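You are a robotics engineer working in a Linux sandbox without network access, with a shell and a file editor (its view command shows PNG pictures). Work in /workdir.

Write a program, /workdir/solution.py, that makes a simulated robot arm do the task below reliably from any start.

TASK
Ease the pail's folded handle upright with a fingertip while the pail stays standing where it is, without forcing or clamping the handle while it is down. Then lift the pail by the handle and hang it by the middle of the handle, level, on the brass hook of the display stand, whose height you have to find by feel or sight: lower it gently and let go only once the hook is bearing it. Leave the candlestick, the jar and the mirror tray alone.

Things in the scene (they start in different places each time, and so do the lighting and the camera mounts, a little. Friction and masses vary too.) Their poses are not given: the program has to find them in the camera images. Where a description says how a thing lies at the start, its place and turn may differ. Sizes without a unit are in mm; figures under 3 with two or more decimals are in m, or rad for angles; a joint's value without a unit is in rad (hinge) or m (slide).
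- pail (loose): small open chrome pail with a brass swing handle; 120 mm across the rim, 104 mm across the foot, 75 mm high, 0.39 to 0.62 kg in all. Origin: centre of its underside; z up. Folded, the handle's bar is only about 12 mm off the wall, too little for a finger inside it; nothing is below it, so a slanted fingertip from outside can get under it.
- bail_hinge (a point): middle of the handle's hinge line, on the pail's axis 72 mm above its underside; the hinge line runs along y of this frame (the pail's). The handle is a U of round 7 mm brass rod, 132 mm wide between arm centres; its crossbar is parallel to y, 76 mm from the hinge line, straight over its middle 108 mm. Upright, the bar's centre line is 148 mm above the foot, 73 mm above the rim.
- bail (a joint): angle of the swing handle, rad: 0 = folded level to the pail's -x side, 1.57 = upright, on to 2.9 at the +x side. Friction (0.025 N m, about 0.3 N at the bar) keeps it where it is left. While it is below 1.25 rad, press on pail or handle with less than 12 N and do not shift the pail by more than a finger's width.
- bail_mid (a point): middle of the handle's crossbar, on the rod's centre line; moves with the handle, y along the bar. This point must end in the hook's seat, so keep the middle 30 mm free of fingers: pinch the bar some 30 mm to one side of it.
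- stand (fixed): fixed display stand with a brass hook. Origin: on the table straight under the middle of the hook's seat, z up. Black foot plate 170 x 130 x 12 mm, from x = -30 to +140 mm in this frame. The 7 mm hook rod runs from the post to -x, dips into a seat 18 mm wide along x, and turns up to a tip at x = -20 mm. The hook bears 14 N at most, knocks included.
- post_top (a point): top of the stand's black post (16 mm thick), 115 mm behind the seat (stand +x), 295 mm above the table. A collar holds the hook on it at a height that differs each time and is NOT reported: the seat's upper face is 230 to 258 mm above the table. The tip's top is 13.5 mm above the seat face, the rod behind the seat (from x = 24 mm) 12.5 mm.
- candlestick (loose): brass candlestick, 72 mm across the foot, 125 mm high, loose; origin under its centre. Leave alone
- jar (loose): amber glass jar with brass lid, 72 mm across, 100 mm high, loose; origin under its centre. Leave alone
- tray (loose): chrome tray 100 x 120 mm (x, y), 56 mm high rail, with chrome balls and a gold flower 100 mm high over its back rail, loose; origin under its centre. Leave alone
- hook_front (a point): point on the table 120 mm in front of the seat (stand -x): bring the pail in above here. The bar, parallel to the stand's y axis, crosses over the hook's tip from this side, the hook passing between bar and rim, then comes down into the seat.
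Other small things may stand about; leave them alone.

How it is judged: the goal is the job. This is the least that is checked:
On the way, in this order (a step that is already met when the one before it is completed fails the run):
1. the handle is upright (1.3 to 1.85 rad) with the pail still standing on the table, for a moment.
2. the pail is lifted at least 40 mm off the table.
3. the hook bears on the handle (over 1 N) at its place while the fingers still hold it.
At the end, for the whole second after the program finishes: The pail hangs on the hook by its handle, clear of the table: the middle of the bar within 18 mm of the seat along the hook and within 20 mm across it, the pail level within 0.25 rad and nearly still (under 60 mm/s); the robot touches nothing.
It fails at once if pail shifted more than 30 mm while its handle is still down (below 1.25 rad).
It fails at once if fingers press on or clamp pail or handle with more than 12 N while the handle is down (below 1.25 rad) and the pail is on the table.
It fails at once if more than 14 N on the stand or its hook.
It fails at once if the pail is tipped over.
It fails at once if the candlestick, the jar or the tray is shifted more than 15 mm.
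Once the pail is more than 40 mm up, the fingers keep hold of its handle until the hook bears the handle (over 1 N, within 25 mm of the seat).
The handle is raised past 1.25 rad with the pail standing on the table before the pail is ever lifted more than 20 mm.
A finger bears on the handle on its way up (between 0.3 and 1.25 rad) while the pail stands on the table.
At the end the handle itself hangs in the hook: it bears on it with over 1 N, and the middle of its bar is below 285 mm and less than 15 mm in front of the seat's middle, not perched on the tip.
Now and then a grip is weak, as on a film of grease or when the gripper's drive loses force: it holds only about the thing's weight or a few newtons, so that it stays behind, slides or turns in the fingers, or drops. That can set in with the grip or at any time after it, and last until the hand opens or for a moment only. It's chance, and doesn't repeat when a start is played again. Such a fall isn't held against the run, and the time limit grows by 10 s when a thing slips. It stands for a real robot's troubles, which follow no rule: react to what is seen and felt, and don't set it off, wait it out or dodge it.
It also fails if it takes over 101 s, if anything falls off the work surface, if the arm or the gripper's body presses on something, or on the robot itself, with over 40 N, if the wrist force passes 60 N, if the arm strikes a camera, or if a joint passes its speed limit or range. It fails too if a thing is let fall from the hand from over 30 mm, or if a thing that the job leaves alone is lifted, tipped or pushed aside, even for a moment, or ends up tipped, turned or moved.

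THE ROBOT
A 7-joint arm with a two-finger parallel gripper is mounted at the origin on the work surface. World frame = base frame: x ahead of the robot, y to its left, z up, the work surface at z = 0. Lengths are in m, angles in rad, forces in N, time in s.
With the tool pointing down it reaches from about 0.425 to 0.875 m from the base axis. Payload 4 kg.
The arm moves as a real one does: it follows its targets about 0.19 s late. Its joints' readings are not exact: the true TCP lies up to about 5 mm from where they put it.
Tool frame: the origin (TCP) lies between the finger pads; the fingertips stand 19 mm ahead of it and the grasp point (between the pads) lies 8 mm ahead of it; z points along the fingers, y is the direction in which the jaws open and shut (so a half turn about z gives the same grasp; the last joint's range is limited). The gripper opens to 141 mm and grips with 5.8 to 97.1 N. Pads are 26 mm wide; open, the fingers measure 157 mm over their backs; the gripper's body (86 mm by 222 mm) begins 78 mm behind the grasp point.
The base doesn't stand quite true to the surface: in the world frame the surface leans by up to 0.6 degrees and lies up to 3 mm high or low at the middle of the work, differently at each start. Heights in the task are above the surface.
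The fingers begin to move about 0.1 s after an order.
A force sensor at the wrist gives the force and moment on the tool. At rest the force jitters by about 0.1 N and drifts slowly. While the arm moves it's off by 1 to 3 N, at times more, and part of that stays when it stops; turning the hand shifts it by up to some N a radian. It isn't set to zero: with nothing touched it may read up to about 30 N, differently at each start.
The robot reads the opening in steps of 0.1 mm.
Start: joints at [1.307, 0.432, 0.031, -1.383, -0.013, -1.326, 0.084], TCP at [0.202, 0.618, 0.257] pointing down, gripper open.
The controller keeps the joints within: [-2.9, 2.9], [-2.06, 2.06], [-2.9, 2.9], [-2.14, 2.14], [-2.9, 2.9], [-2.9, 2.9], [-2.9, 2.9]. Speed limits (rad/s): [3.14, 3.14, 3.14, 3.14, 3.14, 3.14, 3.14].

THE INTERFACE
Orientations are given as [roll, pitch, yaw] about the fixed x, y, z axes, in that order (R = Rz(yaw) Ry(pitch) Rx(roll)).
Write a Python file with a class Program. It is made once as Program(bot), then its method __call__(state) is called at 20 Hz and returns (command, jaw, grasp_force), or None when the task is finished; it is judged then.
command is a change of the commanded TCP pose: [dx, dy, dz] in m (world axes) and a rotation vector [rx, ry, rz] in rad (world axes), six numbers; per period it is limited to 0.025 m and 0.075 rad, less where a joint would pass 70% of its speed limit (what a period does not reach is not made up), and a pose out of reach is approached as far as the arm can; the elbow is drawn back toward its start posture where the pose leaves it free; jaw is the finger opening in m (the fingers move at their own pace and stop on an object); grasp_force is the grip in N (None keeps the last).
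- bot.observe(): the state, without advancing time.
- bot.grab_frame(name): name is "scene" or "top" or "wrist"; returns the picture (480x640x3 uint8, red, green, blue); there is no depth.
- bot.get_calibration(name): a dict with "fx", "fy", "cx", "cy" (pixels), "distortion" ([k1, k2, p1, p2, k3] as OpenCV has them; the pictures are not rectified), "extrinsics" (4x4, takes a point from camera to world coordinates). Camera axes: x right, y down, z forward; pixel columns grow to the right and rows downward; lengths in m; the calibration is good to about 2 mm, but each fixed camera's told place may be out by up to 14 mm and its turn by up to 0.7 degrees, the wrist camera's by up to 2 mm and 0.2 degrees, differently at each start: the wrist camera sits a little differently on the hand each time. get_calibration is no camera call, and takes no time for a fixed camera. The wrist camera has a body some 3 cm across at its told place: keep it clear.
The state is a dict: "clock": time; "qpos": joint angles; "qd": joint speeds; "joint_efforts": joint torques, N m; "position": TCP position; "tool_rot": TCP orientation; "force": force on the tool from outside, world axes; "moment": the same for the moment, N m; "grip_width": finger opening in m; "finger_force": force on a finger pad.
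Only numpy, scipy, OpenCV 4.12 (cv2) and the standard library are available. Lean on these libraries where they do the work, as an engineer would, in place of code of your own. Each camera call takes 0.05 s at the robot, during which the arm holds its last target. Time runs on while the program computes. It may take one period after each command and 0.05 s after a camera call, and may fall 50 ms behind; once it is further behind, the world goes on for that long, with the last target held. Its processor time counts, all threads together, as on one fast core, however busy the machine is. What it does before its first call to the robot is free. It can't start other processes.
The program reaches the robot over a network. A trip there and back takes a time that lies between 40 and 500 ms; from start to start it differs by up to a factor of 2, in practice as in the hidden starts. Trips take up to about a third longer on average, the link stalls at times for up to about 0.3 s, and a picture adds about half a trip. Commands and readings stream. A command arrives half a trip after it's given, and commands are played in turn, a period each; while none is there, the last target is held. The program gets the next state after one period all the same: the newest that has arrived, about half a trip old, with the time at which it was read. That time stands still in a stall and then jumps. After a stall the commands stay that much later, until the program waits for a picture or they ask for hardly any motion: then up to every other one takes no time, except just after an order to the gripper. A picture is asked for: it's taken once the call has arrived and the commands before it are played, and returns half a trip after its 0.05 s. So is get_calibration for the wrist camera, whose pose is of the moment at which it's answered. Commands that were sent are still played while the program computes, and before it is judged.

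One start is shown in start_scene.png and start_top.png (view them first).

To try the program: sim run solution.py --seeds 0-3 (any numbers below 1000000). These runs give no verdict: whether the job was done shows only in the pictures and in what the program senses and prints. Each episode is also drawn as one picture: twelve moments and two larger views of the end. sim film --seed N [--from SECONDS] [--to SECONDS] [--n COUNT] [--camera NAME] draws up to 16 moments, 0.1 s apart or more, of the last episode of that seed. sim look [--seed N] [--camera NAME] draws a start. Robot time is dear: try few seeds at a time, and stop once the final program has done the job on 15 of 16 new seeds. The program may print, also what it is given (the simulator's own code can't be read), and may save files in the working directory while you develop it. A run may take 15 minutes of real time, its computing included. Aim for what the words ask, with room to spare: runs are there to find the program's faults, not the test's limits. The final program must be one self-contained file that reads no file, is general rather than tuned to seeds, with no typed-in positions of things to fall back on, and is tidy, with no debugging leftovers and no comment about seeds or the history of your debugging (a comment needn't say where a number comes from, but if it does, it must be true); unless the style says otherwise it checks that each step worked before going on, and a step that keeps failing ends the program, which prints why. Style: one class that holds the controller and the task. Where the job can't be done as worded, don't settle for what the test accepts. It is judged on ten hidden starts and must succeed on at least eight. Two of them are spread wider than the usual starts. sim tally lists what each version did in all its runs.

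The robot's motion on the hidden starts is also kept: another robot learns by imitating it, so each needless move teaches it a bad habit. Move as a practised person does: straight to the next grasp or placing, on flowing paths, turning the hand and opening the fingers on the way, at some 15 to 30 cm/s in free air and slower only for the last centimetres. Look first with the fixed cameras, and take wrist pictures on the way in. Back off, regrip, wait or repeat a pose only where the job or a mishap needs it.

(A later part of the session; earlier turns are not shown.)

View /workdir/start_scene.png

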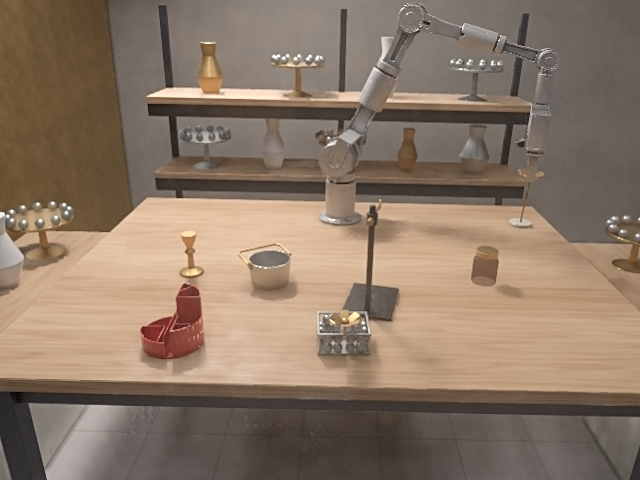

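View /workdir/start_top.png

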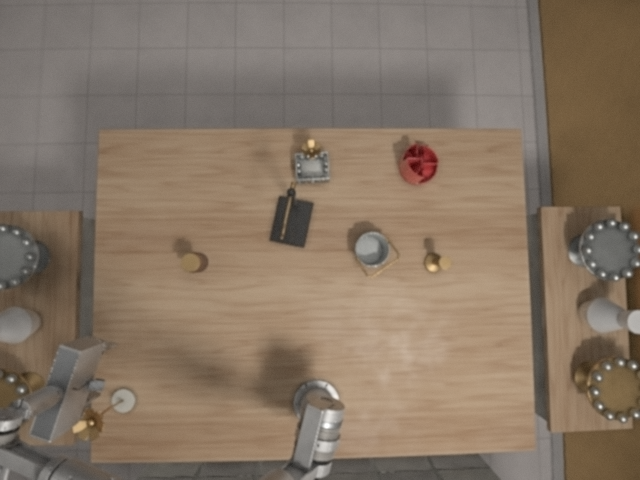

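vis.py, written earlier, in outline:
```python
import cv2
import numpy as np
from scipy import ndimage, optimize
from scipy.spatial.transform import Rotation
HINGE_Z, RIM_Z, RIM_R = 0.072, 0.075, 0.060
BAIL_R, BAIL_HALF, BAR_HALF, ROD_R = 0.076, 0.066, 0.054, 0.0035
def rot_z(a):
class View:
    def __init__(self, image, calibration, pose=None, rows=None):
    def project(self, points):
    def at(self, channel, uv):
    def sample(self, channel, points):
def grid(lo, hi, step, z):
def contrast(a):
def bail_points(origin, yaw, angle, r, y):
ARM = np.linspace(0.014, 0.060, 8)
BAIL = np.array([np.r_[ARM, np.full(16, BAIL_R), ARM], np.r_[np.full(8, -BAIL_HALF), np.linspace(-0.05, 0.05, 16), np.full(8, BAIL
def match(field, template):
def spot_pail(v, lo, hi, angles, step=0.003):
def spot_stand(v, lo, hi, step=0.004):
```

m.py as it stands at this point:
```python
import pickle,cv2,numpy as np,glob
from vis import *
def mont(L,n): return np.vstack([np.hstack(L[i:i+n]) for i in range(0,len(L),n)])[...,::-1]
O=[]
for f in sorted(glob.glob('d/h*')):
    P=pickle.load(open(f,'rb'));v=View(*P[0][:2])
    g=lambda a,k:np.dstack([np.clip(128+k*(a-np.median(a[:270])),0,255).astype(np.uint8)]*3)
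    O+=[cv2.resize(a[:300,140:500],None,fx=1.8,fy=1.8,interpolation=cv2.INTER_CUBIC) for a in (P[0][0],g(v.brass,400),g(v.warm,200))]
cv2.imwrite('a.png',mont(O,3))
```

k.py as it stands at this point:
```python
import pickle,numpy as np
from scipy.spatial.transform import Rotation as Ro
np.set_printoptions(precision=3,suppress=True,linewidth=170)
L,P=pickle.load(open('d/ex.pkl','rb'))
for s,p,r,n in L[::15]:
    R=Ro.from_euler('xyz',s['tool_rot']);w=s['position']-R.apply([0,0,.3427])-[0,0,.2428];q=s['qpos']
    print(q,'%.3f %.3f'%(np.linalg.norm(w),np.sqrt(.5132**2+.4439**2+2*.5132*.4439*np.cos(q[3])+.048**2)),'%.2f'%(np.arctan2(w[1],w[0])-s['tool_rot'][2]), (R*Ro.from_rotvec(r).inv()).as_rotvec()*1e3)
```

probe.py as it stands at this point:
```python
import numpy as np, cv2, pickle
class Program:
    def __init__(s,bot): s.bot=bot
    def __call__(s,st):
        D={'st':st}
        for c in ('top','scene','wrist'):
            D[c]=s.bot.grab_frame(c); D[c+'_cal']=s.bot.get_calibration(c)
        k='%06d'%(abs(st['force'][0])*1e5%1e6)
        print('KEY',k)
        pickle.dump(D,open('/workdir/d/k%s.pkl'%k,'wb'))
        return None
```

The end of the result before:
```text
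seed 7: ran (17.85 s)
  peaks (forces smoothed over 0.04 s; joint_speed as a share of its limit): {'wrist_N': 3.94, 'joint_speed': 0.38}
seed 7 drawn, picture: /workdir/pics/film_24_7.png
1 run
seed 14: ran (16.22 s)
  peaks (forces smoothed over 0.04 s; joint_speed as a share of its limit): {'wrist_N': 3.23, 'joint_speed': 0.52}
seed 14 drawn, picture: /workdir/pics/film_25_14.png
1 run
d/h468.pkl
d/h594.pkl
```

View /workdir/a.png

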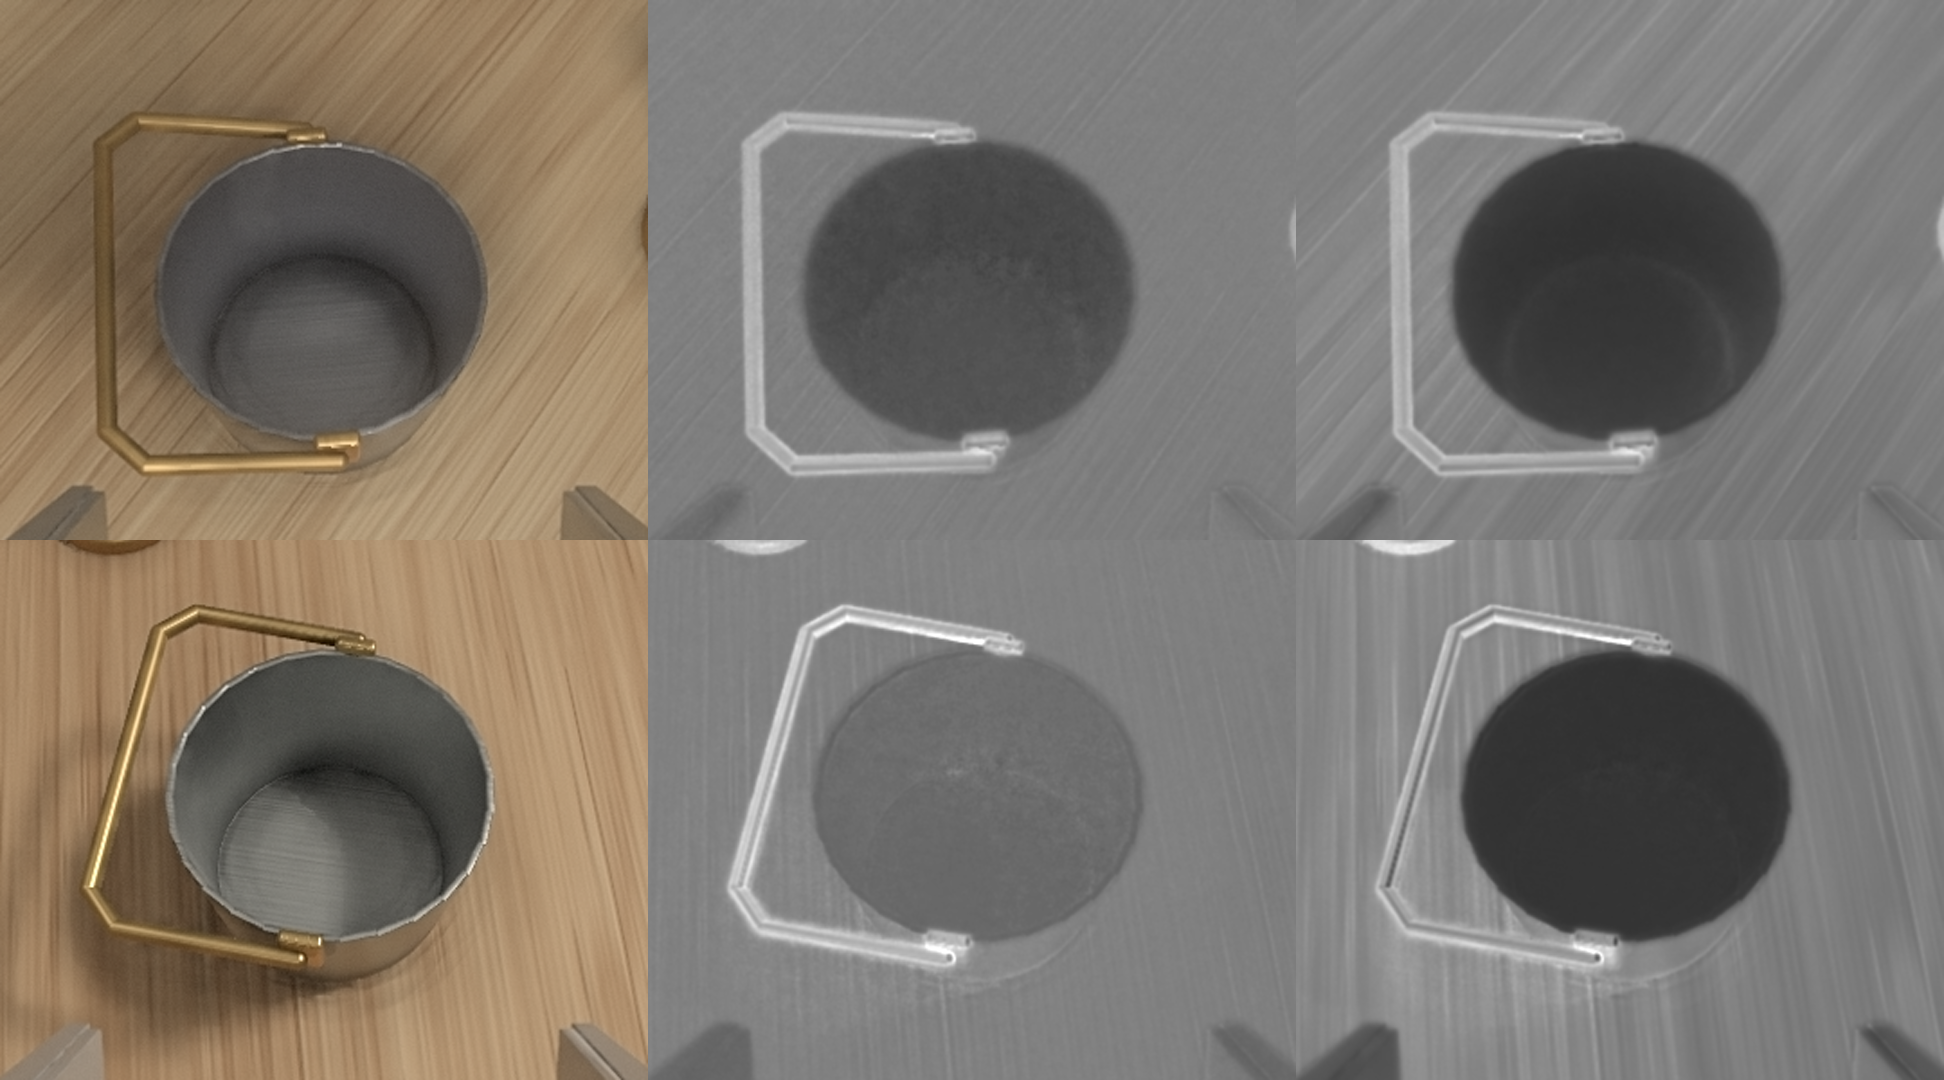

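```bash
cd /workdir; cat >> vis.py <<'E'

def segment(a, b, n):
    t = np.subtract(b, a) / np.linalg.norm(np.subtract(b, a))
    p = np.linspace(a, b, n)
    return np.stack([p, p + 1e-3 * t])

def fit(v, model, x0, sigma, reaches=(10, 4, 2.5)):
    """model(x) -> list of (points 2xNx3, channel, rod radius or 0)"""
    x = x0 = np.array(x0, float)
    for reach in reaches:
        targets, normals, found = [], [], []
        t = np.arange(-reach, reach + 0.1, 0.25)
        for points, channel, radius in model(x):
            uv, ahead = v.project(points)
            n = (ahead - uv) @ [[0, -1], [1, 0]]
            n /= np.linalg.norm(n, axis=1, keepdims=True)
            half = (radius * v.c["fx"] / ((points[0] - v.pose[:3, 3]) @ v.pose[:3, 2]))[:, None]
            def rise(s):
                a, b = (v.at(channel, uv[:, None] + (s + e)[..., None] * n[:, None]) for e in (1, -1))
                return a - b
            up = rise(t - half)
            response = np.sqrt(np.clip(up, 0, None) * np.clip(-rise(t + half), 0, None)) if radius else up
            response = ndimage.gaussian_filter1d(np.nan_to_num(response), 2)
            k = response.argmax(1)
            targets.append(uv + t[k, None] * n)
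            normals.append(n)
            found.append((response.max(1) > 0.025) & (k > 0) & (k < len(t) - 1))
        target, normal, ok = (np.concatenate(a) for a in (targets, normals, found))
        def residual(x):
            uv = v.project(np.concatenate([c[0][0] for c in model(x)]))
            return np.r_[((uv - target) * normal).sum(1) * ok, 0.5 * (x - x0) / sigma]
        s = optimize.least_squares(residual, x, x_scale=sigma, loss="cauchy", f_scale=reach / 4, max_nfev=12)
        x = s.x
    good = ok & (np.abs(s.fun[:len(ok)]) < 1.2)
    return x, [g.mean() for g in np.split(good, np.cumsum([len(f) for f in found])[:-1])], np.std(s.fun[:len(ok)][good])

CIRCLE = np.arange(0, 2 * np.pi, np.pi / 36) + np.array([[0], [0.01]])
RIM = np.stack([RIM_R * np.cos(CIRCLE), RIM_R * np.sin(CIRCLE), np.full_like(CIRCLE, RIM_Z)], -1)
U = np.concatenate([segment([0.016, s * BAIL_HALF], [0.059, s * BAIL_HALF], 14) for s in (-1, 1)] + [segment([BAIL_R, -0.049], [BAIL_R, 0.049], 28)], 1)

def fit_pail(v, x0):
    def model(x):
        return [(x[:3] + RIM*[x[5],x[5],1], v.warm, 0), (bail_points(x[:3], x[3], x[4], U[..., 0], U[..., 1]), v.brass, ROD_R)]
    return fit(v, model, x0, np.array([0.01, 0.01, 0.01, 0.2, 0.3,.05]))
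E
cat > m.py <<'E'
import pickle,cv2,numpy as np,glob,time
from vis import *
np.set_printoptions(precision=2,suppress=True,linewidth=170)
def T(p,r): 
    M=np.eye(4);M[:3,:3]=Rotation.from_euler('xyz',r).as_matrix();M[:3,3]=p;return M
for f in sorted(glob.glob('d/h*')):
  P=pickle.load(open(f,'rb'))
  for mode in(0,1):
    X=[]
    for im,cal,st,q in P:
        mount=np.linalg.inv(T(st['position'],st['tool_rot']))@cal['extrinsics']
        t0=time.time()
        v=View(im,cal,T(q[:3],q[3:6])@mount if mode else None,rows=340)
        c=np.array([.468,.333] if '468' in f else [.594,.24])
        o=spot_pail(v,c-.13,c+.13,np.arange(0,.5,.1))[0];t1=time.time()
        x,g,e=fit_pail(v,np.r_[o[2],o[3:],1]);X.append(x)
        print(x*1e3,np.array(g),'%.2f'%e,(st['position']-q[:3])*1e3,'%.2f %.2f'%(t1-t0,time.time()-t1))
    print('mode',mode,np.std(X,0)*1e3)
E
python3 m.py
```

```text
[ 473.72  317.2    -3.65  713.69  228.45 1084.54] [0.1 1. ] 0.19 [-0.12  0.32 -1.08] 0.02 0.02
[ 474.27  317.17   -3.14  712.73  229.75 1108.55] [0.08 1.  ] 0.24 [0.24 0.28 0.22] 0.01 0.02
[ 474.08  317.02   -3.22  715.28  237.5  1085.95] [0.1 1. ] 0.22 [0.05 0.16 0.15] 0.01 0.02
[ 473.81  317.03   -3.65  713.69  228.65 1090.33] [0.08 1.  ] 0.26 [0.13 0.68 0.46] 0.01 0.02
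[ 473.99  317.42   -2.9   714.23  225.79 1083.54] [0.1  0.98] 0.20 [ 0.71 -1.39  0.08] 0.01 0.02
[ 474.25  317.5    -1.66  714.65  227.77 1074.63] [0.1 1. ] 0.21 [ 0.13 -1.33  0.17] 0.01 0.02
[ 473.98  317.6    -2.89  714.82  228.3  1085.75] [0.1 1. ] 0.19 [0.16 0.77 0.56] 0.01 0.02
mode 0 [0.19 0.22 0.62 0.79 3.47 9.61]
[ 473.91  316.76   -3.24  712.61  228.65 1085.52] [0.08 1.  ] 0.14 [-0.12  0.32 -1.08] 0.01 0.02
[ 473.96  316.73   -3.81  710.76  226.94 1108.82] [0.1 1. ] 0.26 [0.24 0.28 0.22] 0.01 0.02
[ 473.93  316.6    -3.66  715.23  238.81 1085.32] [0.08 1.  ] 0.19 [0.05 0.16 0.15] 0.02 0.02
[ 473.54  316.28   -4.89  711.49  234.71 1095.77] [0.08 1.  ] 0.27 [0.13 0.68 0.46] 0.01 0.02
[ 473.03  318.57   -3.1   716.2   225.02 1084.8 ] [0.1  0.98] 0.22 [ 0.71 -1.39  0.08] 0.01 0.02
[ 474.    318.49   -2.11  716.43  234.04 1078.13] [0.1 1. ] 0.26 [ 0.13 -1.33  0.17] 0.01 0.02
[ 473.7   316.62   -3.91  713.37  233.72 1112.18] [0.08 1.  ] 0.22 [0.16 0.77 0.56] 0.01 0.02
mode 1 [ 0.32  0.88  0.79  2.1   4.56 12.12]
[ 594.39  238.49    3.63 -268.47   58.62 1084.64] [0.15 1.  ] 0.30 [1.26 0.84 4.45] 0.01 0.02
[ 595.31  238.67    2.24 -269.45   50.59 1093.39] [0.17 1.  ] 0.30 [2.45 0.85 4.88] 0.01 0.02
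[ 594.45  237.95    3.48 -268.23   45.88 1079.5 ] [0.19 1.  ] 0.30 [1.34 0.91 5.53] 0.01 0.02
[ 594.57  237.42    3.19 -272.63   20.27 1054.68] [0.08 0.93] 0.31 [1.64 1.41 5.76] 0.01 0.02
[ 594.53  237.71    3.76 -270.14   33.92 1070.83] [0.12 1.  ] 0.24 [1.29 1.41 5.45] 0.01 0.02
[ 595.38  238.69    4.05 -265.55   58.49 1072.52] [0.15 1.  ] 0.27 [1.2  0.78 5.23] 0.01 0.02
[ 594.9   235.56    2.08 -274.73   58.14 1086.95] [0.17 1.  ] 0.33 [1.29 2.13 5.66] 0.01 0.02
mode 0 [ 0.38  1.01  0.7   2.8  13.57 11.87]
[ 592.27  237.61   -3.06 -271.14   53.5  1088.49] [0.18 1.  ] 0.27 [1.26 0.84 4.45] 0.01 0.02
[ 591.78  237.59   -4.66 -274.16   49.78 1092.5 ] [0.18 1.  ] 0.30 [2.45 0.85 4.88] 0.01 0.02
[ 592.22  236.44   -4.07 -269.1    49.75 1079.62] [0.19 1.  ] 0.30 [1.34 0.91 5.53] 0.01 0.02
[ 592.78  235.94   -6.25 -276.29   56.79 1092.36] [0.17 0.93] 0.38 [1.64 1.41 5.76] 0.01 0.02
[ 592.61  236.03   -4.08 -273.51   49.59 1083.51] [0.14 1.  ] 0.28 [1.29 1.41 5.45] 0.01 0.02
[ 593.58  236.85   -1.69 -268.93   53.52 1072.13] [0.14 1.  ] 0.21 [1.2  0.78 5.23] 0.01 0.01
[ 592.89  233.17   -5.97 -280.42   62.9  1093.69] [0.14 1.  ] 0.28 [1.29 2.13 5.66] 0.01 0.02
mode 1 [0.53 1.4  1.47 3.81 4.51 7.44]
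```

```bash
cd /workdir; sed -i 's/@ \[\[0, -1\], \[1, 0\]\]/@ [[0, 1], [-1, 0]]/' vis.py; python3 m.py
```

```text
[473.73 317.03  -4.17 713.03 245.19 987.2 ] [0.94 1.  ] 0.35 [-0.12  0.32 -1.08] 0.02 0.02
[474.57 317.12  -3.28 712.93 244.36 986.88] [0.94 1.  ] 0.37 [0.24 0.28 0.22] 0.01 0.02
[474.36 316.87  -2.96 711.43 234.22 986.28] [0.92 1.  ] 0.32 [0.05 0.16 0.15] 0.01 0.01
[473.99 316.75  -3.97 712.75 246.08 988.9 ] [0.94 1.  ] 0.39 [0.13 0.68 0.46] 0.01 0.01
[474.01 317.31  -3.27 713.63 237.65 986.72] [0.9  0.98] 0.30 [ 0.71 -1.39  0.08] 0.01 0.01
[474.   317.57  -2.17 717.79 238.03 989.75] [0.92 1.  ] 0.32 [ 0.13 -1.33  0.17] 0.01 0.01
[474.02 317.45  -3.35 713.82 243.47 987.43] [0.92 1.  ] 0.35 [0.16 0.77 0.56] 0.01 0.01
mode 0 [0.26 0.28 0.61 1.84 4.25 1.17]
[474.   316.57  -3.63 711.59 244.6  987.07] [0.94 1.  ] 0.37 [-0.12  0.32 -1.08] 0.01 0.01
[474.36 316.66  -3.9  710.94 245.11 986.97] [0.94 1.  ] 0.39 [0.24 0.28 0.22] 0.01 0.02
[474.22 316.45  -3.38 710.97 236.82 986.4 ] [0.92 1.  ] 0.34 [0.05 0.16 0.15] 0.01 0.01
[473.91 315.95  -4.82 710.66 249.53 989.41] [0.93 1.  ] 0.39 [0.13 0.68 0.46] 0.01 0.01
[473.08 318.46  -3.48 715.8  238.05 986.66] [0.9  0.98] 0.31 [ 0.71 -1.39  0.08] 0.01 0.01
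[473.79 318.59  -2.38 719.56 236.31 989.47] [0.92 1.  ] 0.33 [ 0.13 -1.33  0.17] 0.01 0.01
[473.77 316.47  -4.28 712.02 245.5  987.49] [0.92 1.  ] 0.38 [0.16 0.77 0.56] 0.01 0.01
mode 1 [0.38 0.98 0.71 3.11 4.78 1.18]
[ 594.32  238.69    1.7  -269.27   86.7   992.84] [0.94 0.98] 0.44 [1.26 0.84 4.45] 0.01 0.01
[ 595.43  238.78    0.16 -271.26   85.52  992.59] [0.94 0.98] 0.40 [2.45 0.85 4.88] 0.01 0.01
[ 594.5   238.01    1.46 -268.02   89.13  993.92] [0.93 1.  ] 0.40 [1.34 0.91 5.53] 0.01 0.01
[ 595.23  237.83   -0.64 -272.9   101.97  997.37] [0.94 0.79] 0.35 [1.64 1.41 5.76] 0.01 0.01
[ 594.85  237.52    1.51 -271.78   85.    992.2 ] [0.94 0.96] 0.41 [1.29 1.41 5.45] 0.01 0.01
[ 595.26  238.64    3.77 -267.62   58.53  990.78] [0.92 1.  ] 0.40 [1.2  0.78 5.23] 0.01 0.01
[ 594.95  235.84   -0.12 -275.53   95.8   995.28] [0.94 0.98] 0.40 [1.29 2.13 5.66] 0.01 0.01
mode 0 [ 0.38  0.95  1.37  2.62 12.63  2.02]
[ 592.52  237.34   -4.36 -271.17   89.7   992.89] [0.9 1. ] 0.44 [1.26 0.84 4.45] 0.01 0.01
[ 592.27  237.4    -6.22 -273.48   89.72  992.83] [0.93 0.98] 0.40 [2.45 0.85 4.88] 0.01 0.01
[ 592.34  236.25   -5.39 -269.82   86.68  993.78] [0.93 1.  ] 0.41 [1.34 0.91 5.53] 0.01 0.01
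[ 593.24  235.89   -8.1  -277.07  107.59  996.37] [0.94 0.84] 0.43 [1.64 1.41 5.76] 0.01 0.02
[ 593.03  235.65   -5.11 -273.58   86.04  991.47] [0.88 0.98] 0.42 [1.29 1.41 5.45] 0.01 0.01
[ 593.54  236.83   -1.92 -270.02   55.72  990.01] [0.89 1.  ] 0.38 [1.2  0.78 5.23] 0.01 0.01
[ 593.17  233.08   -7.3  -279.6    97.51  994.83] [0.93 1.  ] 0.42 [1.29 2.13 5.66] 0.01 0.01
mode 1 [ 0.46  1.37  1.88  3.4  14.77  1.94]
```

```bash
cd /workdir; cat > k.py <<'E'
import pickle,glob
from vis import *
np.set_printoptions(precision=2,suppress=True,linewidth=170)
for f in sorted(glob.glob('d/h*')):
  P=pickle.load(open(f,'rb'))
  for im,cal,st,q in P:
    R=Rotation.from_euler('xyz',st['tool_rot']);E=cal['extrinsics']
    print(round(st['clock'],2),st['qpos'],(st['tool_rot']-q[3:6]+3.14159)%6.28318*1e3-3141.59,st['qd']*1e3,R.inv().apply(E[:3,3]-st['position'])*1e3,(R.inv()*Rotation.from_matrix(E[:3,:3])).as_rotvec()*1e3)
  print((P[6][2]['qpos']-P[0][2]['qpos'])*1e3)
  g=[cv2.cvtColor(P[i][0][:260],cv2.COLOR_RGB2GRAY).astype(np.float32) for i in(0,6)];print(cv2.phaseCorrelate(*g))
E
python3 k.py
```

```text
4.55 [ 0.15  0.52  0.06 -1.5   0.46 -1.37 -2.13] [ 0.04 -2.69  0.71] [-14.24   0.59  20.33  -4.13  -8.74   3.75   8.48] [  70.34   -0.08 -177.93] [-175.68 -175.3  1561.99]
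6.1 [ 0.13  0.57  0.13 -1.41  0.42 -1.38 -2.06] [-1.24 -2.41  1.54] [-9.06 -0.07 13.14 -2.19 -5.58 11.4   4.83] [  70.35   -0.1  -177.93] [-175.58 -175.33 1561.99]
7.92 [ 0.13  0.41  0.13 -1.6   0.44 -1.35 -2.08] [-2.07 -1.4   1.23] [ 0.05 -0.54 -0.41 -0.94  0.65  1.25 -0.36] [  70.34   -0.08 -177.93] [-175.67 -175.3  1561.99]
9.67 [ 0.06  0.54  0.15 -1.5   0.4  -1.35 -2.13] [-2.76 -1.81  2.93] [-4.8   0.61  3.07  0.11 -3.39  0.75  4.26] [  70.35   -0.08 -177.93] [-175.67 -175.3  1561.98]
11.37 [ 0.12  0.51  0.17 -1.59  0.43 -1.25 -2.09] [-1.65 -1.04 -1.62] [-5.63  0.12  0.53  0.02 -0.93 -1.24  1.74] [  70.35   -0.08 -177.93] [-175.67 -175.3  1561.99]
13.12 [ 0.45  0.34  0.07 -1.64  0.09 -1.17 -1.71] [-1.03 -1.45 -1.87] [34.79  0.64 -2.78  2.85  1.    5.31 -6.7 ] [  70.34   -0.08 -177.93] [-175.67 -175.3  1562.  ]
14.87 [ 0.1   0.51  0.14 -1.51  0.42 -1.35 -2.1 ] [-3.53 -1.9   3.21] [-7.13  0.34  6.35  0.66  0.46  0.32 -0.03] [  70.34   -0.08 -177.93] [-175.67 -175.3  1561.99]
[-55.79 -13.93  82.18 -15.04 -33.76  14.49  27.91]
((-0.5277573654650496, 0.49363836315941967), 0.9793274529774983)
5.25 [-0.    0.4  -0.06 -1.69  0.62 -1.12 -1.82] [-3.5  -7.61  1.52] [ -9.28 -12.16  13.5   -2.72  -5.18   2.4    4.03] [  70.34   -0.08 -177.93] [-175.67 -175.3  1562.  ]
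6.92 [-0.07  0.45  0.03 -1.6   0.57 -1.13 -1.77] [-4.9  -7.82  2.5 ] [-6.71  0.47 10.12 -0.41 -3.61  4.32  3.51] [  70.34   -0.09 -177.93] [-175.65 -175.32 1561.99]
8.81 [-0.02  0.3   0.06 -1.75  0.58 -1.09 -1.71] [-5.35 -7.9   2.25] [-3.38 -0.05  3.23 -1.2  -2.15 -0.72 -0.43] [  70.34   -0.08 -177.93] [-175.67 -175.3  1561.99]
10.66 [-0.14  0.39  0.07 -1.72  0.57 -1.09 -1.84] [-5.59 -8.15  4.22] [-10.87   0.24   4.32  -0.91  -3.02   6.24   2.98] [  70.34   -0.07 -177.93] [-175.68 -175.29 1562.  ]
12.73 [-0.07  0.41  0.11 -1.75  0.58 -0.99 -1.76] [-5.14 -8.31  2.3 ] [-6.12  1.56  3.24  0.93 -9.48  0.91  0.97] [  70.39   -0.09 -177.91] [-175.63 -175.31 1561.92]
14.59 [ 0.27  0.37  0.03 -1.6   0.1  -1.13 -1.21] [-3.8  -7.61  1.99] [ 1.14 -2.37 -0.86  0.86 -0.3   1.05 -0.92] [  70.34   -0.07 -177.91] [-175.65 -175.33 1562.  ]
16.47 [-0.11  0.37  0.09 -1.71  0.57 -1.09 -1.78] [-6.63 -8.02  5.88] [-14.8   -0.64  -1.46  -0.44  -0.65  -0.44   0.7 ] [  70.35   -0.07 -177.93] [-175.67 -175.3  1561.99]
[-110.58  -26.25  149.38  -26.55  -55.61   29.52   43.97]
((1.5059708910160907, 7.631372886464561), 0.8826421795067964)
```

```bash
cd /workdir; cat > solution.py <<'E'
"""Raise a pail's folded handle with a fingertip, then hang the pail on the stand's hook.

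A hand pose is the vector [x, y, z, roll, pitch, yaw, jaw opening]; lengths are in m.
"""
from itertools import product
from types import SimpleNamespace

import cv2
import numpy as np
from scipy import ndimage, optimize
from scipy.spatial.transform import Rotation

# Pail and handle (the bail).
HINGE_Z, RIM_Z, RIM_R = 0.072, 0.075, 0.060
BAIL_R, BAIL_HALF, ROD_R = 0.076, 0.066, 0.0035

# Stand.
PLATE_BACK, PLATE_FRONT, PLATE_HALF, PLATE_Z = 0.140, -0.030, 0.065, 0.012
POST_X, POST_Z, SEAT_LOW, SEAT_HIGH, TIP_RISE = 0.115, 0.295, 0.230, 0.258, 0.0135

# Robot. Boxes are (centre, half size) in the tool frame: body, wrist, camera, fingers.
PERIOD, TIP, PAD_HALF = 0.05, 0.019, 0.013
SHOULDER, WRIST_TO_TCP, WRIST_NEAR, WRIST_FAR, TWIST_LIMIT = (0, 0, 0.243), 0.343, 0.462, 0.93, 2.85
HAND = np.array([[0, 0, -0.13, 0.043, 0.111, 0.06], [0, 0, -0.28, 0.05, 0.05, 0.1],
                 [0.07, 0, -0.178, 0.02, 0.02, 0.02], [0, 0, -0.025, 0.013, 0.062, 0.045]])
WRIST_ROWS = 335  # the gripper's body fills the wrist picture below this row
WORKSPACE = (0.28, -0.62), (0.92, 0.62)

# Motion.
FAST, NEAR, TURN_RATE = 0.27, 0.12, 1.3
LEVER = 0.050  # distance from the hinge at which the finger bears on the handle's arm
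JAW_WIDE, JAW_NARROW = 0.104, 0.044
GRIP_ASIDE, GRIP_AHEAD, GRIP_FORCE, SOFT_FORCE = 0.030, 0.005, 70.0, 8.0
UP = np.array([0.0, 0.0, 1.0])


# ---------------------------------------------------------------- geometry

def turn(yaw):
    return Rotation.from_rotvec(yaw * UP)


def wrap(angle, about=0.0):
    return about + (angle - about + np.pi) % (2 * np.pi) - np.pi


def matrix(position, rpy):
    m = np.eye(4)
    m[:3, :3], m[:3, 3] = Rotation.from_euler("xyz", rpy).as_matrix(), position
    return m


def grid(lo, hi, step, z):
    x, y = np.meshgrid(np.arange(lo[0], hi[0], step), np.arange(lo[1], hi[1], step), indexing="ij")
    return np.dstack([x, y, np.full_like(x, z)])


def segment(a, b, n):
    """n points from a to b and, as a second layer, their neighbours along the line."""
    points, along = np.linspace(a, b, n), np.subtract(b, a)
    return np.stack([points, points + 0.001 * along / np.linalg.norm(along)])


def bail_points(yaw, angle, outline):
    """Points (distance from the hinge line, y) of the handle, about the origin of a level pail."""
    r, y = outline[..., 0], outline[..., 1]
    x = -r * np.cos(angle)
    return np.stack(np.broadcast_arrays(x * np.cos(yaw) - y * np.sin(yaw), x * np.sin(yaw) + y * np.cos(yaw),
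                                        HINGE_Z + r * np.sin(angle)), -1)


CIRCLE = np.arange(0, 2 * np.pi, np.pi / 36) + np.array([[0], [0.01]])
RIM = np.stack([0.99 * RIM_R * np.cos(CIRCLE), 0.99 * RIM_R * np.sin(CIRCLE), np.full_like(CIRCLE, RIM_Z)], -1)
BAIL = np.concatenate([segment([0.016, y], [0.059, y], 14) for y in (-BAIL_HALF, BAIL_HALF)]
                      + [segment([BAIL_R, -0.049], [BAIL_R, 0.049], 28)], 1)


def margin(poses, obstacles, boxes=HAND):
    """Least room along the poses, in m: to the obstacle points and to the limits of the arm."""
    rot = Rotation.from_euler("xyz", poses[:, 3:6]).as_matrix()
    local = (obstacles - poses[:, None, :3]) @ rot
    d = np.abs(local[:, :, None] - boxes[:, :3]) - boxes[:, 3:]
    clear = np.linalg.norm(np.maximum(d, 0), axis=-1) + np.minimum(d.max(-1), 0)
    wrist = poses[:, :3] - WRIST_TO_TCP * rot[:, :, 2] - SHOULDER
    reach = np.linalg.norm(wrist, axis=1)
    twist = np.abs(np.arctan2(wrist[:, 1], wrist[:, 0]) - poses[:, 5])
    return min(clear.min(), reach.min() - WRIST_NEAR, WRIST_FAR - reach.max(), 0.2 * (TWIST_LIMIT - twist.max()))


def sweep(start, end, obstacles, boxes=HAND, bends=None):
    """The shortest of a family of smooth curves from start to end that keeps clear."""
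    t = np.linspace(0, 1, 25)[1:, None]
    best = None
    for first, second in bends:
        path = start + t * (end - start)
        path[:, :3] += 3 * t * (1 - t) * ((1 - t) * first + t * second)
        length = np.linalg.norm(np.diff(np.r_[[start], path][:, :3], axis=0), axis=1).sum()
        score = min(margin(path[2:-2], obstacles, boxes), 0.05) - 0.05 * length
        if best is None or score > best[0]:
            best = score, path
    return best[1]


# ---------------------------------------------------------------- vision

def make_view(image, calibration, pose, rows=None):
    """A picture as log-colour channels, which shadows hardly change."""
    r, g, b = cv2.split(np.log(cv2.GaussianBlur(image[:rows].astype(np.float32), (0, 0), 0.7) + 6))
    return SimpleNamespace(cal=calibration, pose=pose, warm=r - b, brass=g - b - 0.8 * (r - g), light=(r + g + b) / 3)


def project(view, points):
    p = (points - view.pose[:3, 3]) @ view.pose[:3, :3]
    uv = p[..., :2] / np.maximum(p[..., 2:], 0.01)
    r2 = np.minimum((uv ** 2).sum(-1, keepdims=True), 2.0)
    c = view.cal
    k1, k2 = c["distortion"][:2]
    return uv * (1 + k1 * r2 + k2 * r2 ** 2) * [c["fx"], c["fy"]] + [c["cx"], c["cy"]]


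def pixels(channel, uv):
    return ndimage.map_coordinates(channel, [uv[..., 1], uv[..., 0]], order=1, cval=np.nan)


def plan_view(view, channel, points):
    """The channel at a grid of world points, relative to the table's own value."""
    values = pixels(channel, project(view, points))
    return np.nan_to_num(values - np.nanmedian(values)).astype(np.float32)


def match(field, template):
    """Normalised correlation that stays low where the field is flat."""
    t = (template - template.mean()).astype(np.float32)
    mean, square = (cv2.blur(f, t.shape, borderType=cv2.BORDER_CONSTANT) for f in (field, field ** 2))
    spread = np.sqrt(square - mean ** 2 + 0.03 ** 2)
    return cv2.filter2D(field, -1, t, borderType=cv2.BORDER_CONSTANT) / (t.size * t.std() * spread)


def spot_pail(view, lo, hi, top_angle, step=0.003):
    """Rough [x, y, z, yaw, handle angle]: a grey disc with a brass U on it. None if there is none."""
    points = grid(lo, hi, step, RIM_Z)
    n = int(0.085 / step)
    disc = np.hypot(*np.mgrid[-n:n + 1, -n:n + 1]) * step < RIM_R - 0.002
    score = match(np.clip(-plan_view(view, view.warm, points), 0, 0.6), disc)
    width = int(4 * ROD_R * view.cal["fx"] / (view.pose[2, 3] - 0.15)) + 3
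    ridge = np.sqrt(cv2.morphologyEx(view.brass, cv2.MORPH_TOPHAT, np.ones((width, width), np.uint8)))
    yaws, angles = np.arange(-np.pi, np.pi, 0.05), np.arange(0, top_angle, 0.08)
    outlines = bail_points(yaws[:, None, None], angles[:, None], BAIL[0, ::2])
    found = []
    while score.max() > 0.55 and len(found) < 3:
        i = np.unravel_index(score.argmax(), score.shape)
        origin = points[i] - RIM_Z * UP
        handle = np.nan_to_num(pixels(ridge, project(view, origin + outlines))).mean(-1)
        j, k = np.unravel_index(handle.argmax(), handle.shape)
        found.append((score[i] + 2 * handle[j, k], np.r_[origin, yaws[j], angles[k]]))
        score[np.linalg.norm(points - points[i], axis=-1) < 0.09] = 0
    return max(found, key=lambda f: f[0])[1] if found else None


def spot_stand(view, lo, hi, step=0.004):
    """Rough [x, y, z, yaw] from the black foot plate, the hook facing the robot. None if there is none."""
    points = grid(lo, hi, step, PLATE_Z)
    dark = np.clip(-plan_view(view, view.light, points), 0, 0.9) * (plan_view(view, view.warm, points) < 0.15)
    n = int(0.125 / step)
    window = grid([-n * step] * 2, [(n + 0.5) * step] * 2, step, 0)
    half, middle = (PLATE_BACK - PLATE_FRONT) / 2, (PLATE_BACK + PLATE_FRONT) / 2
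    found = []
    for yaw in np.arange(-1.0, 1.01, 0.05):
        outside = (np.abs(window @ turn(yaw).as_matrix())[..., :2] - [half, PLATE_HALF]).max(-1)
        score = match(dark, np.clip(0.5 - outside / step, 0, 1))
        i = np.unravel_index(score.argmax(), score.shape)
        found.append((score[i], np.r_[points[i] - turn(yaw).apply([middle, 0, PLATE_Z]), yaw]))
    score, stand = max(found, key=lambda f: f[0])
    return stand if score > 0.6 else None


def spot_clutter(view, lo, hi, pail, step=0.005):
    """Points on cylinders round the brass or coloured things, all taken to be as tall as the candlestick."""
    points = grid(lo, hi, step, 0.055)
    brass, warm = (plan_view(view, c, points) for c in (view.brass, view.warm))
    mask = (brass - cv2.blur(np.clip(brass, -0.04, 0.04), (41, 41)) > 0.045) | (warm > 0.15)
    mask &= np.linalg.norm(points[..., :2] - pail[:2], axis=-1) > 0.085
    labels, n = ndimage.label(ndimage.binary_closing(ndimage.binary_opening(mask, np.ones((4, 4))), iterations=2))
    clutter = []
    for blob in (points[labels == i + 1] for i in range(n)):
        if len(blob) > 40:
            (x, y, _), r = blob.mean(0), max(0.036, 0.9 * step * np.sqrt(len(blob) / np.pi))
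            clutter += [[x + r * np.cos(a), y + r * np.sin(a), z] for a in CIRCLE[0, ::6] for z in (0.06, 0.125)]
    return np.reshape(clutter, (-1, 3))


def fit_edges(view, model, guess, sigma, reaches=(12, 5, 2.5)):
    """Fit a model's outlines to the picture; returns its parameters and each outline's share of points on an edge.

    model(x) lists (points as segment() gives them, channel, radius): rods of that radius, bright in the
    channel, or for radius 0 the anticlockwise boundary of a dark region. sigma is the guess's uncertainty.
    """
    x = guess = np.array(guess, float)
    for reach in reaches:
        t = np.arange(-reach, reach + 0.1, 0.25)
        targets, normals, seen = [], [], []
        for points, channel, radius in model(x):
            uv, ahead = project(view, points)
            n = (ahead - uv) @ [[0, 1], [-1, 0]]
            n /= np.linalg.norm(n, axis=1, keepdims=True)
            half = radius * view.cal["fx"] / ((points[0] - view.pose[:3, 3]) @ view.pose[:3, 2:3])
            a, b, c, d = (pixels(channel, uv[:, None] + (t + s)[..., None] * n[:, None])
                          for s in (-half - 1, -half + 1, half - 1, half + 1))
            response = np.sqrt(np.clip(b - a, 0, None) * np.clip(c - d, 0, None)) if radius else b - a
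            response = ndimage.gaussian_filter1d(np.nan_to_num(response), 2)
            k = response.argmax(1)
            targets.append(uv + t[k, None] * n)
            normals.append(n)
            seen.append((response.max(1) > 0.025) & (k > 0) & (k < len(t) - 1))
        target, normal, ok = (np.concatenate(a) for a in (targets, normals, seen))

        def residual(p):
            uv = project(view, np.concatenate([outline[0][0] for outline in model(p)]))
            return np.r_[((uv - target) * normal).sum(1) * ok, 0.5 * (p - guess) / sigma]

        result = optimize.least_squares(residual, x, x_scale=sigma, loss="cauchy", f_scale=reach / 4, max_nfev=12)
        x = result.x
    good = ok & (np.abs(result.fun[:len(ok)]) < 1.3)
    return x, [g.mean() for g in np.split(good, np.cumsum([len(s) for s in seen])[:-1])]


def fit_pail(view, guess):
    """[x, y, z, yaw, handle angle] of the standing pail from a wrist picture, or None."""
    def model(p):
        return [(p[:3] + RIM, view.warm, 0), (p[:3] + bail_points(p[3], p[4], BAIL), view.brass, ROD_R)]

    pail, (rim, bail) = fit_edges(view, model, guess, np.array([0.01, 0.01, 0.005, 0.2, 0.3]))
    return pail if rim > 0.5 and bail > 0.5 else None


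# ---------------------------------------------------------------- controller and task

class Program:
    def __init__(self, bot):
        self.bot = bot
        self.state = bot.observe()
        self.aim = np.r_[self.state["position"], self.state["tool_rot"], self.state["grip_width"]]
        self.aim[3] = wrap(self.aim[3], np.pi)
        self.squeeze = SOFT_FORCE
        self.steps = self.task()

    def __call__(self, state):
        self.state = state
        try:
            return next(self.steps), self.aim[6], self.squeeze
        except StopIteration:
            return None
        except RuntimeError as reason:
            print("Giving up:", reason)
            return None

    # ---- motion

    def step(self, pose):
        """The command that takes the target to the pose."""
        old, self.aim = self.aim, np.array(pose)
        spin = Rotation.from_euler("xyz", pose[3:6]) * Rotation.from_euler("xyz", old[3:6]).inv()
        return np.r_[pose[:3] - old[:3], spin.as_rotvec()]

    def move(self, *legs, stop=None, blend=5):
        """Flow through legs of (poses, speed), corners rounded. Returns False if stop() cut the move short."""
        poses, times = [self.aim], [0.0]
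        for path, speed in legs:
            for pose in np.atleast_2d(path):
                d = pose - poses[-1]
                times.append(times[-1] + max(np.linalg.norm(d[:3]) / speed, np.linalg.norm(d[3:6]) / TURN_RATE, 1e-6))
                poses.append(pose)
        ticks = PERIOD * np.arange(1 - blend, np.ceil(times[-1] / PERIOD) + blend + 1)
        track = np.stack([np.interp(ticks, times, column) for column in np.transpose(poses)], 1)
        window = np.hanning(2 * blend + 3)[1:-1]
        for pose in ndimage.convolve1d(track, window / window.sum(), axis=0, mode="nearest"):
            if stop and stop():
                return False
            yield self.step(pose)
        return True

    def settle(self):
        """Let the arm catch up, then count the target from where it really is."""
        trail = [self.state]
        for _ in range(40):
            yield self.step(self.aim)
            trail.append(self.state)
            past = [s for s in trail if s["clock"] < self.state["clock"] - 0.07]
            if past and np.linalg.norm(self.state["position"] - past[-1]["position"]) < 0.0004:
                break
        self.aim[:3], self.aim[3:6] = self.state["position"], wrap(self.state["tool_rot"], self.aim[3:6])

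    def look(self):
        yield from self.settle()
        image = self.bot.grab_frame("wrist")
        state = self.bot.observe()
        return make_view(image, self.wrist, matrix(state["position"], state["tool_rot"]) @ self.mount, WRIST_ROWS)

    # ---- planning

    def obstacles(self):
        hook = [[x, 0, z] for x in np.linspace(-0.025, 0.16, 8) for z in (SEAT_LOW - 0.007, SEAT_HIGH + TIP_RISE)]
        post = [[POST_X + x, 0, z] for x in (-0.008, 0.008) for z in np.linspace(0.02, POST_Z, 8)]
        return np.r_[self.stand[:3] + turn(self.stand[3]).apply(hook + post), self.clutter]

    @staticmethod
    def lever_pose(pail, plan, angle, depth=0.022, gap=0.0):
        """The slanted hand, one finger's edge under the handle's arm at this angle and its tip depth beyond it."""
        rise = np.clip((angle - pail[4]) / max(np.pi / 2 - pail[4], 0.3), 0, 1)
        jaw = JAW_WIDE + (JAW_NARROW - JAW_WIDE) * rise
        yaw = wrap(pail[3] - plan.side * np.pi / 2, plan.yaw)
        rpy = [np.pi + plan.roll * (1 - rise), -plan.slant, yaw]
        edge, across, along = Rotation.from_euler("xyz", rpy).as_matrix().T
        forward = turn(pail[3]).apply([1, 0, 0])
        arm = -forward * np.cos(angle) + UP * np.sin(angle)
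        normal = np.cross(arm, along)
        normal *= np.sign(normal @ (forward * np.sin(angle) + UP * np.cos(angle))) / np.linalg.norm(normal)
        rod = pail[:3] + bail_points(pail[3], angle, np.array([LEVER, plan.side * BAIL_HALF]))
        touch = rod - (ROD_R + gap) * normal
        tcp = touch + (depth - TIP) * along - PAD_HALF * edge + jaw / 2 * np.sign(across @ forward) * across
        return np.r_[tcp, rpy, jaw]

    @staticmethod
    def grip_pose(bar, yaw, jaw):
        """The upright hand on the bar whose middle is given, the wrist camera over that middle."""
        return np.r_[bar - turn(yaw).apply([GRIP_ASIDE, 0, 0]) + GRIP_AHEAD * UP, np.pi, 0, yaw, jaw]

    def choose_approach(self, pail):
        """The side and lean of the hand that leave most room."""
        obstacles, best = self.obstacles(), None
        for side, slant, roll in product((1, -1), (0.52, 0.40), (0, -0.15, 0.15)):
            yaw = wrap(pail[3] - side * np.pi / 2, np.arctan2(pail[1], pail[0]))
            plan = SimpleNamespace(side=side, slant=slant, roll=roll, yaw=yaw)
            poses = [self.lever_pose(pail, plan, pail[4], depth, 0.006) for depth in (-0.11, -0.04, 0.022)]
            poses.append(self.lever_pose(pail, plan, 1.5))
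            plan.room = margin(np.array(poses), obstacles)
            score = min(plan.room, 0.045) + 0.05 * slant - 0.03 * abs(roll) - 0.001 * abs(yaw - self.aim[5])
            if best is None or score > best[0]:
                best = score, plan
        return best[1]

    # ---- task

    def survey(self):
        self.wrist = self.bot.get_calibration("wrist")
        state = self.bot.observe()
        self.mount = np.linalg.inv(matrix(state["position"], state["tool_rot"])) @ self.wrist["extrinsics"]
        calibration = self.bot.get_calibration("top")
        view = make_view(self.bot.grab_frame("top"), calibration, calibration["extrinsics"])
        pail, self.stand = spot_pail(view, *WORKSPACE, 0.45), spot_stand(view, *WORKSPACE)
        self.clutter = spot_clutter(view, *WORKSPACE, pail)
        return pail

    def task(self):
        rough = self.survey()
        plan = self.choose_approach(rough)
        print(plan, rough, self.stand)
        hover = self.lever_pose(rough, plan, rough[4], -0.11, 0.006)
        bends = [(np.array([-x, 0, z]) * a, np.array([-x, 0, z])) for x in (0, 0.08, 0.16) for z in (0.03, 0.1, 0.2) for a in (0.3, 1)]
        yield from self.move((sweep(self.aim, hover, self.obstacles(), bends=bends), FAST))
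        view = yield from self.look()
        pail = fit_pail(view, spot_pail(view, rough[:2] - 0.13, rough[:2] + 0.13, 0.6))
        print(pail, self.state["clock"])
        self.stand[:3] += pail[:3] - rough[:3]
        self.clutter += pail[:3] - rough[:3]
        yield from self.move((self.lever_pose(pail, plan, pail[4], -0.03, 0.006), 0.18),
                             (self.lever_pose(pail, plan, pail[4], 0.024, 0.006), 0.09), blend=3)
        yield from self.settle()
        print('ins', self.aim[:3] - self.lever_pose(pail, plan, pail[4], 0.024, 0.006)[:3], self.state["clock"])
        arc = [self.lever_pose(pail, plan, a, d) for a, d in zip(np.linspace(pail[4], 1.53, 14), np.linspace(0.024, 0.018, 14))]
        grip = self.grip_pose(pail[:3] + (HINGE_Z + BAIL_R) * UP, arc[-1][5], JAW_NARROW)
        off = arc[-1].copy()
        off[:3] += turn(pail[3]).apply([-0.014, 0, 0.008])
        yield from self.move((arc[:3], 0.04), (arc[3:], 0.06), (off, 0.07), (grip, NEAR), blend=3)
        yield from self.settle()
        print('grip', self.aim[:3] - grip[:3], self.state["clock"])
        self.aim[6] = 0
        while self.state["grip_width"] > 0.009:
            yield self.step(self.aim)
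        self.squeeze = GRIP_FORCE
        for _ in range(8):
            yield self.step(self.aim)
        yaw = wrap(self.stand[3] + np.pi / 2 * np.sign(np.sin(self.aim[5] - self.stand[3])), self.aim[5])
        front = self.grip_pose(self.stand[:3] + turn(self.stand[3]).apply([-0.085, 0, 0.286]), yaw, 0)
        load = np.r_[HAND, [[GRIP_ASIDE, 0, 0.115, 0.066, 0.06, 0.04], [GRIP_ASIDE, 0, 0.04, 0.07, 0.005, 0.04]]]
        back = turn(self.stand[3]).apply([-1, 0, 0])
        bends = [(z * UP + a * x * back, x * back + 0.04 * UP) for x in (0.04, 0.1, 0.16) for z in (0.05, 0.15) for a in (0, 1)]
        lift = self.aim + np.r_[0.02 * UP, 0, 0, 0, 0]
        yield from self.move((lift, 0.08), (sweep(lift, front, self.obstacles(), load, bends), 0.2))
        view = yield from self.look()
        yield from self.rest(view, yaw)
E
cat > dev.py <<'E'
exec(open('/workdir/solution.py').read())
import pickle
np.set_printoptions(precision=4,suppress=True,linewidth=170)
Base=Program
class Bot:
    def __init__(s,b): s.b=b; s.pics=[]
    def observe(s): return s.b.observe()
    def get_calibration(s,n): return s.b.get_calibration(n)
    def grab_frame(s,n):
        im=s.b.grab_frame(n); s.pics.append(dict(name=n,im=im,st=s.b.observe(),cal=s.b.get_calibration(n) if n!='wrist' else None,aim=s.p.aim.copy(),stand=np.array(getattr(s.p,'stand',0)))); return im
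class Program(Base):
    def __init__(s,bot):
        b=Bot(bot); b.p=s; s.log=[]; Base.__init__(s,b)
    def __call__(s,st):
        if not s.log: s.key='%06d'%(abs(st['force'][0])*1e5%1e6); print('KEY',s.key)
        r=None
        try: r=Base.__call__(s,st); return r
        finally:
            s.log.append((dict(st),s.aim.copy(),s.squeeze))
            if r is None: pickle.dump(dict(log=s.log,pics=s.bot.pics,wrist=s.wrist,mount=s.mount),open('/workdir/d/k%s.pkl'%s.key,'wb'))
    def rest(s,view,yaw):
        s.bot.grab_frame('scene')
        over=s.grip_pose(s.stand[:3]+[0,0,.286],yaw,0)
        yield from s.move((over,.1))
        yield from s.look()
        f=s.state['force'][2]
        while s.state['force'][2]-f<2 and s.aim[2]>.22: yield s.step(s.aim-[0,0,.0003,0,0,0,0])
        yield from s.look()
        s.aim[6]=.04
        for i in range(12): yield s.step(s.aim)
        yield from s.move((s.aim+[0,0,.05,0,0,0,0],.15))
        yield from s.look()
E
cat > r.sh <<'E'
sim run ${2:-dev.py} --seeds $1 > log; cat log; awk '/^seed/{s=$2+0} /KEY/{printf "mv d/k%s.pkl d/r%d.pkl\n",$2,s}' log | sh
E
sh r.sh 0
```

```text
seed 0: ran (27.69 s, 0.28 s of it while the program computed)
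  peaks (forces smoothed over 0.04 s; joint_speed as a share of its limit): {'wrist_N': 8.05, 'joint_speed': 0.35}
  printed:
    KEY 424970
    namespace(side=-1, slant=0.52, roll=0, yaw=np.float64(1.2792036732050933), room=np.float64(0.059551392062844224)) [ 0.646  -0.191   0.     -0.2916  0.    ] [0.5896 0.1558 0.     0.15  ]
    [ 0.6345 -0.1939  0.0002 -0.2493  0.0759] 6.0417
    ins [-0.0003  0.0003 -0.0014] 8.35
    grip [0.0005 0.0007 0.0017] 11.3583
seed 0 drawn, picture: /workdir/pics/film_26_0.png
1 run
```

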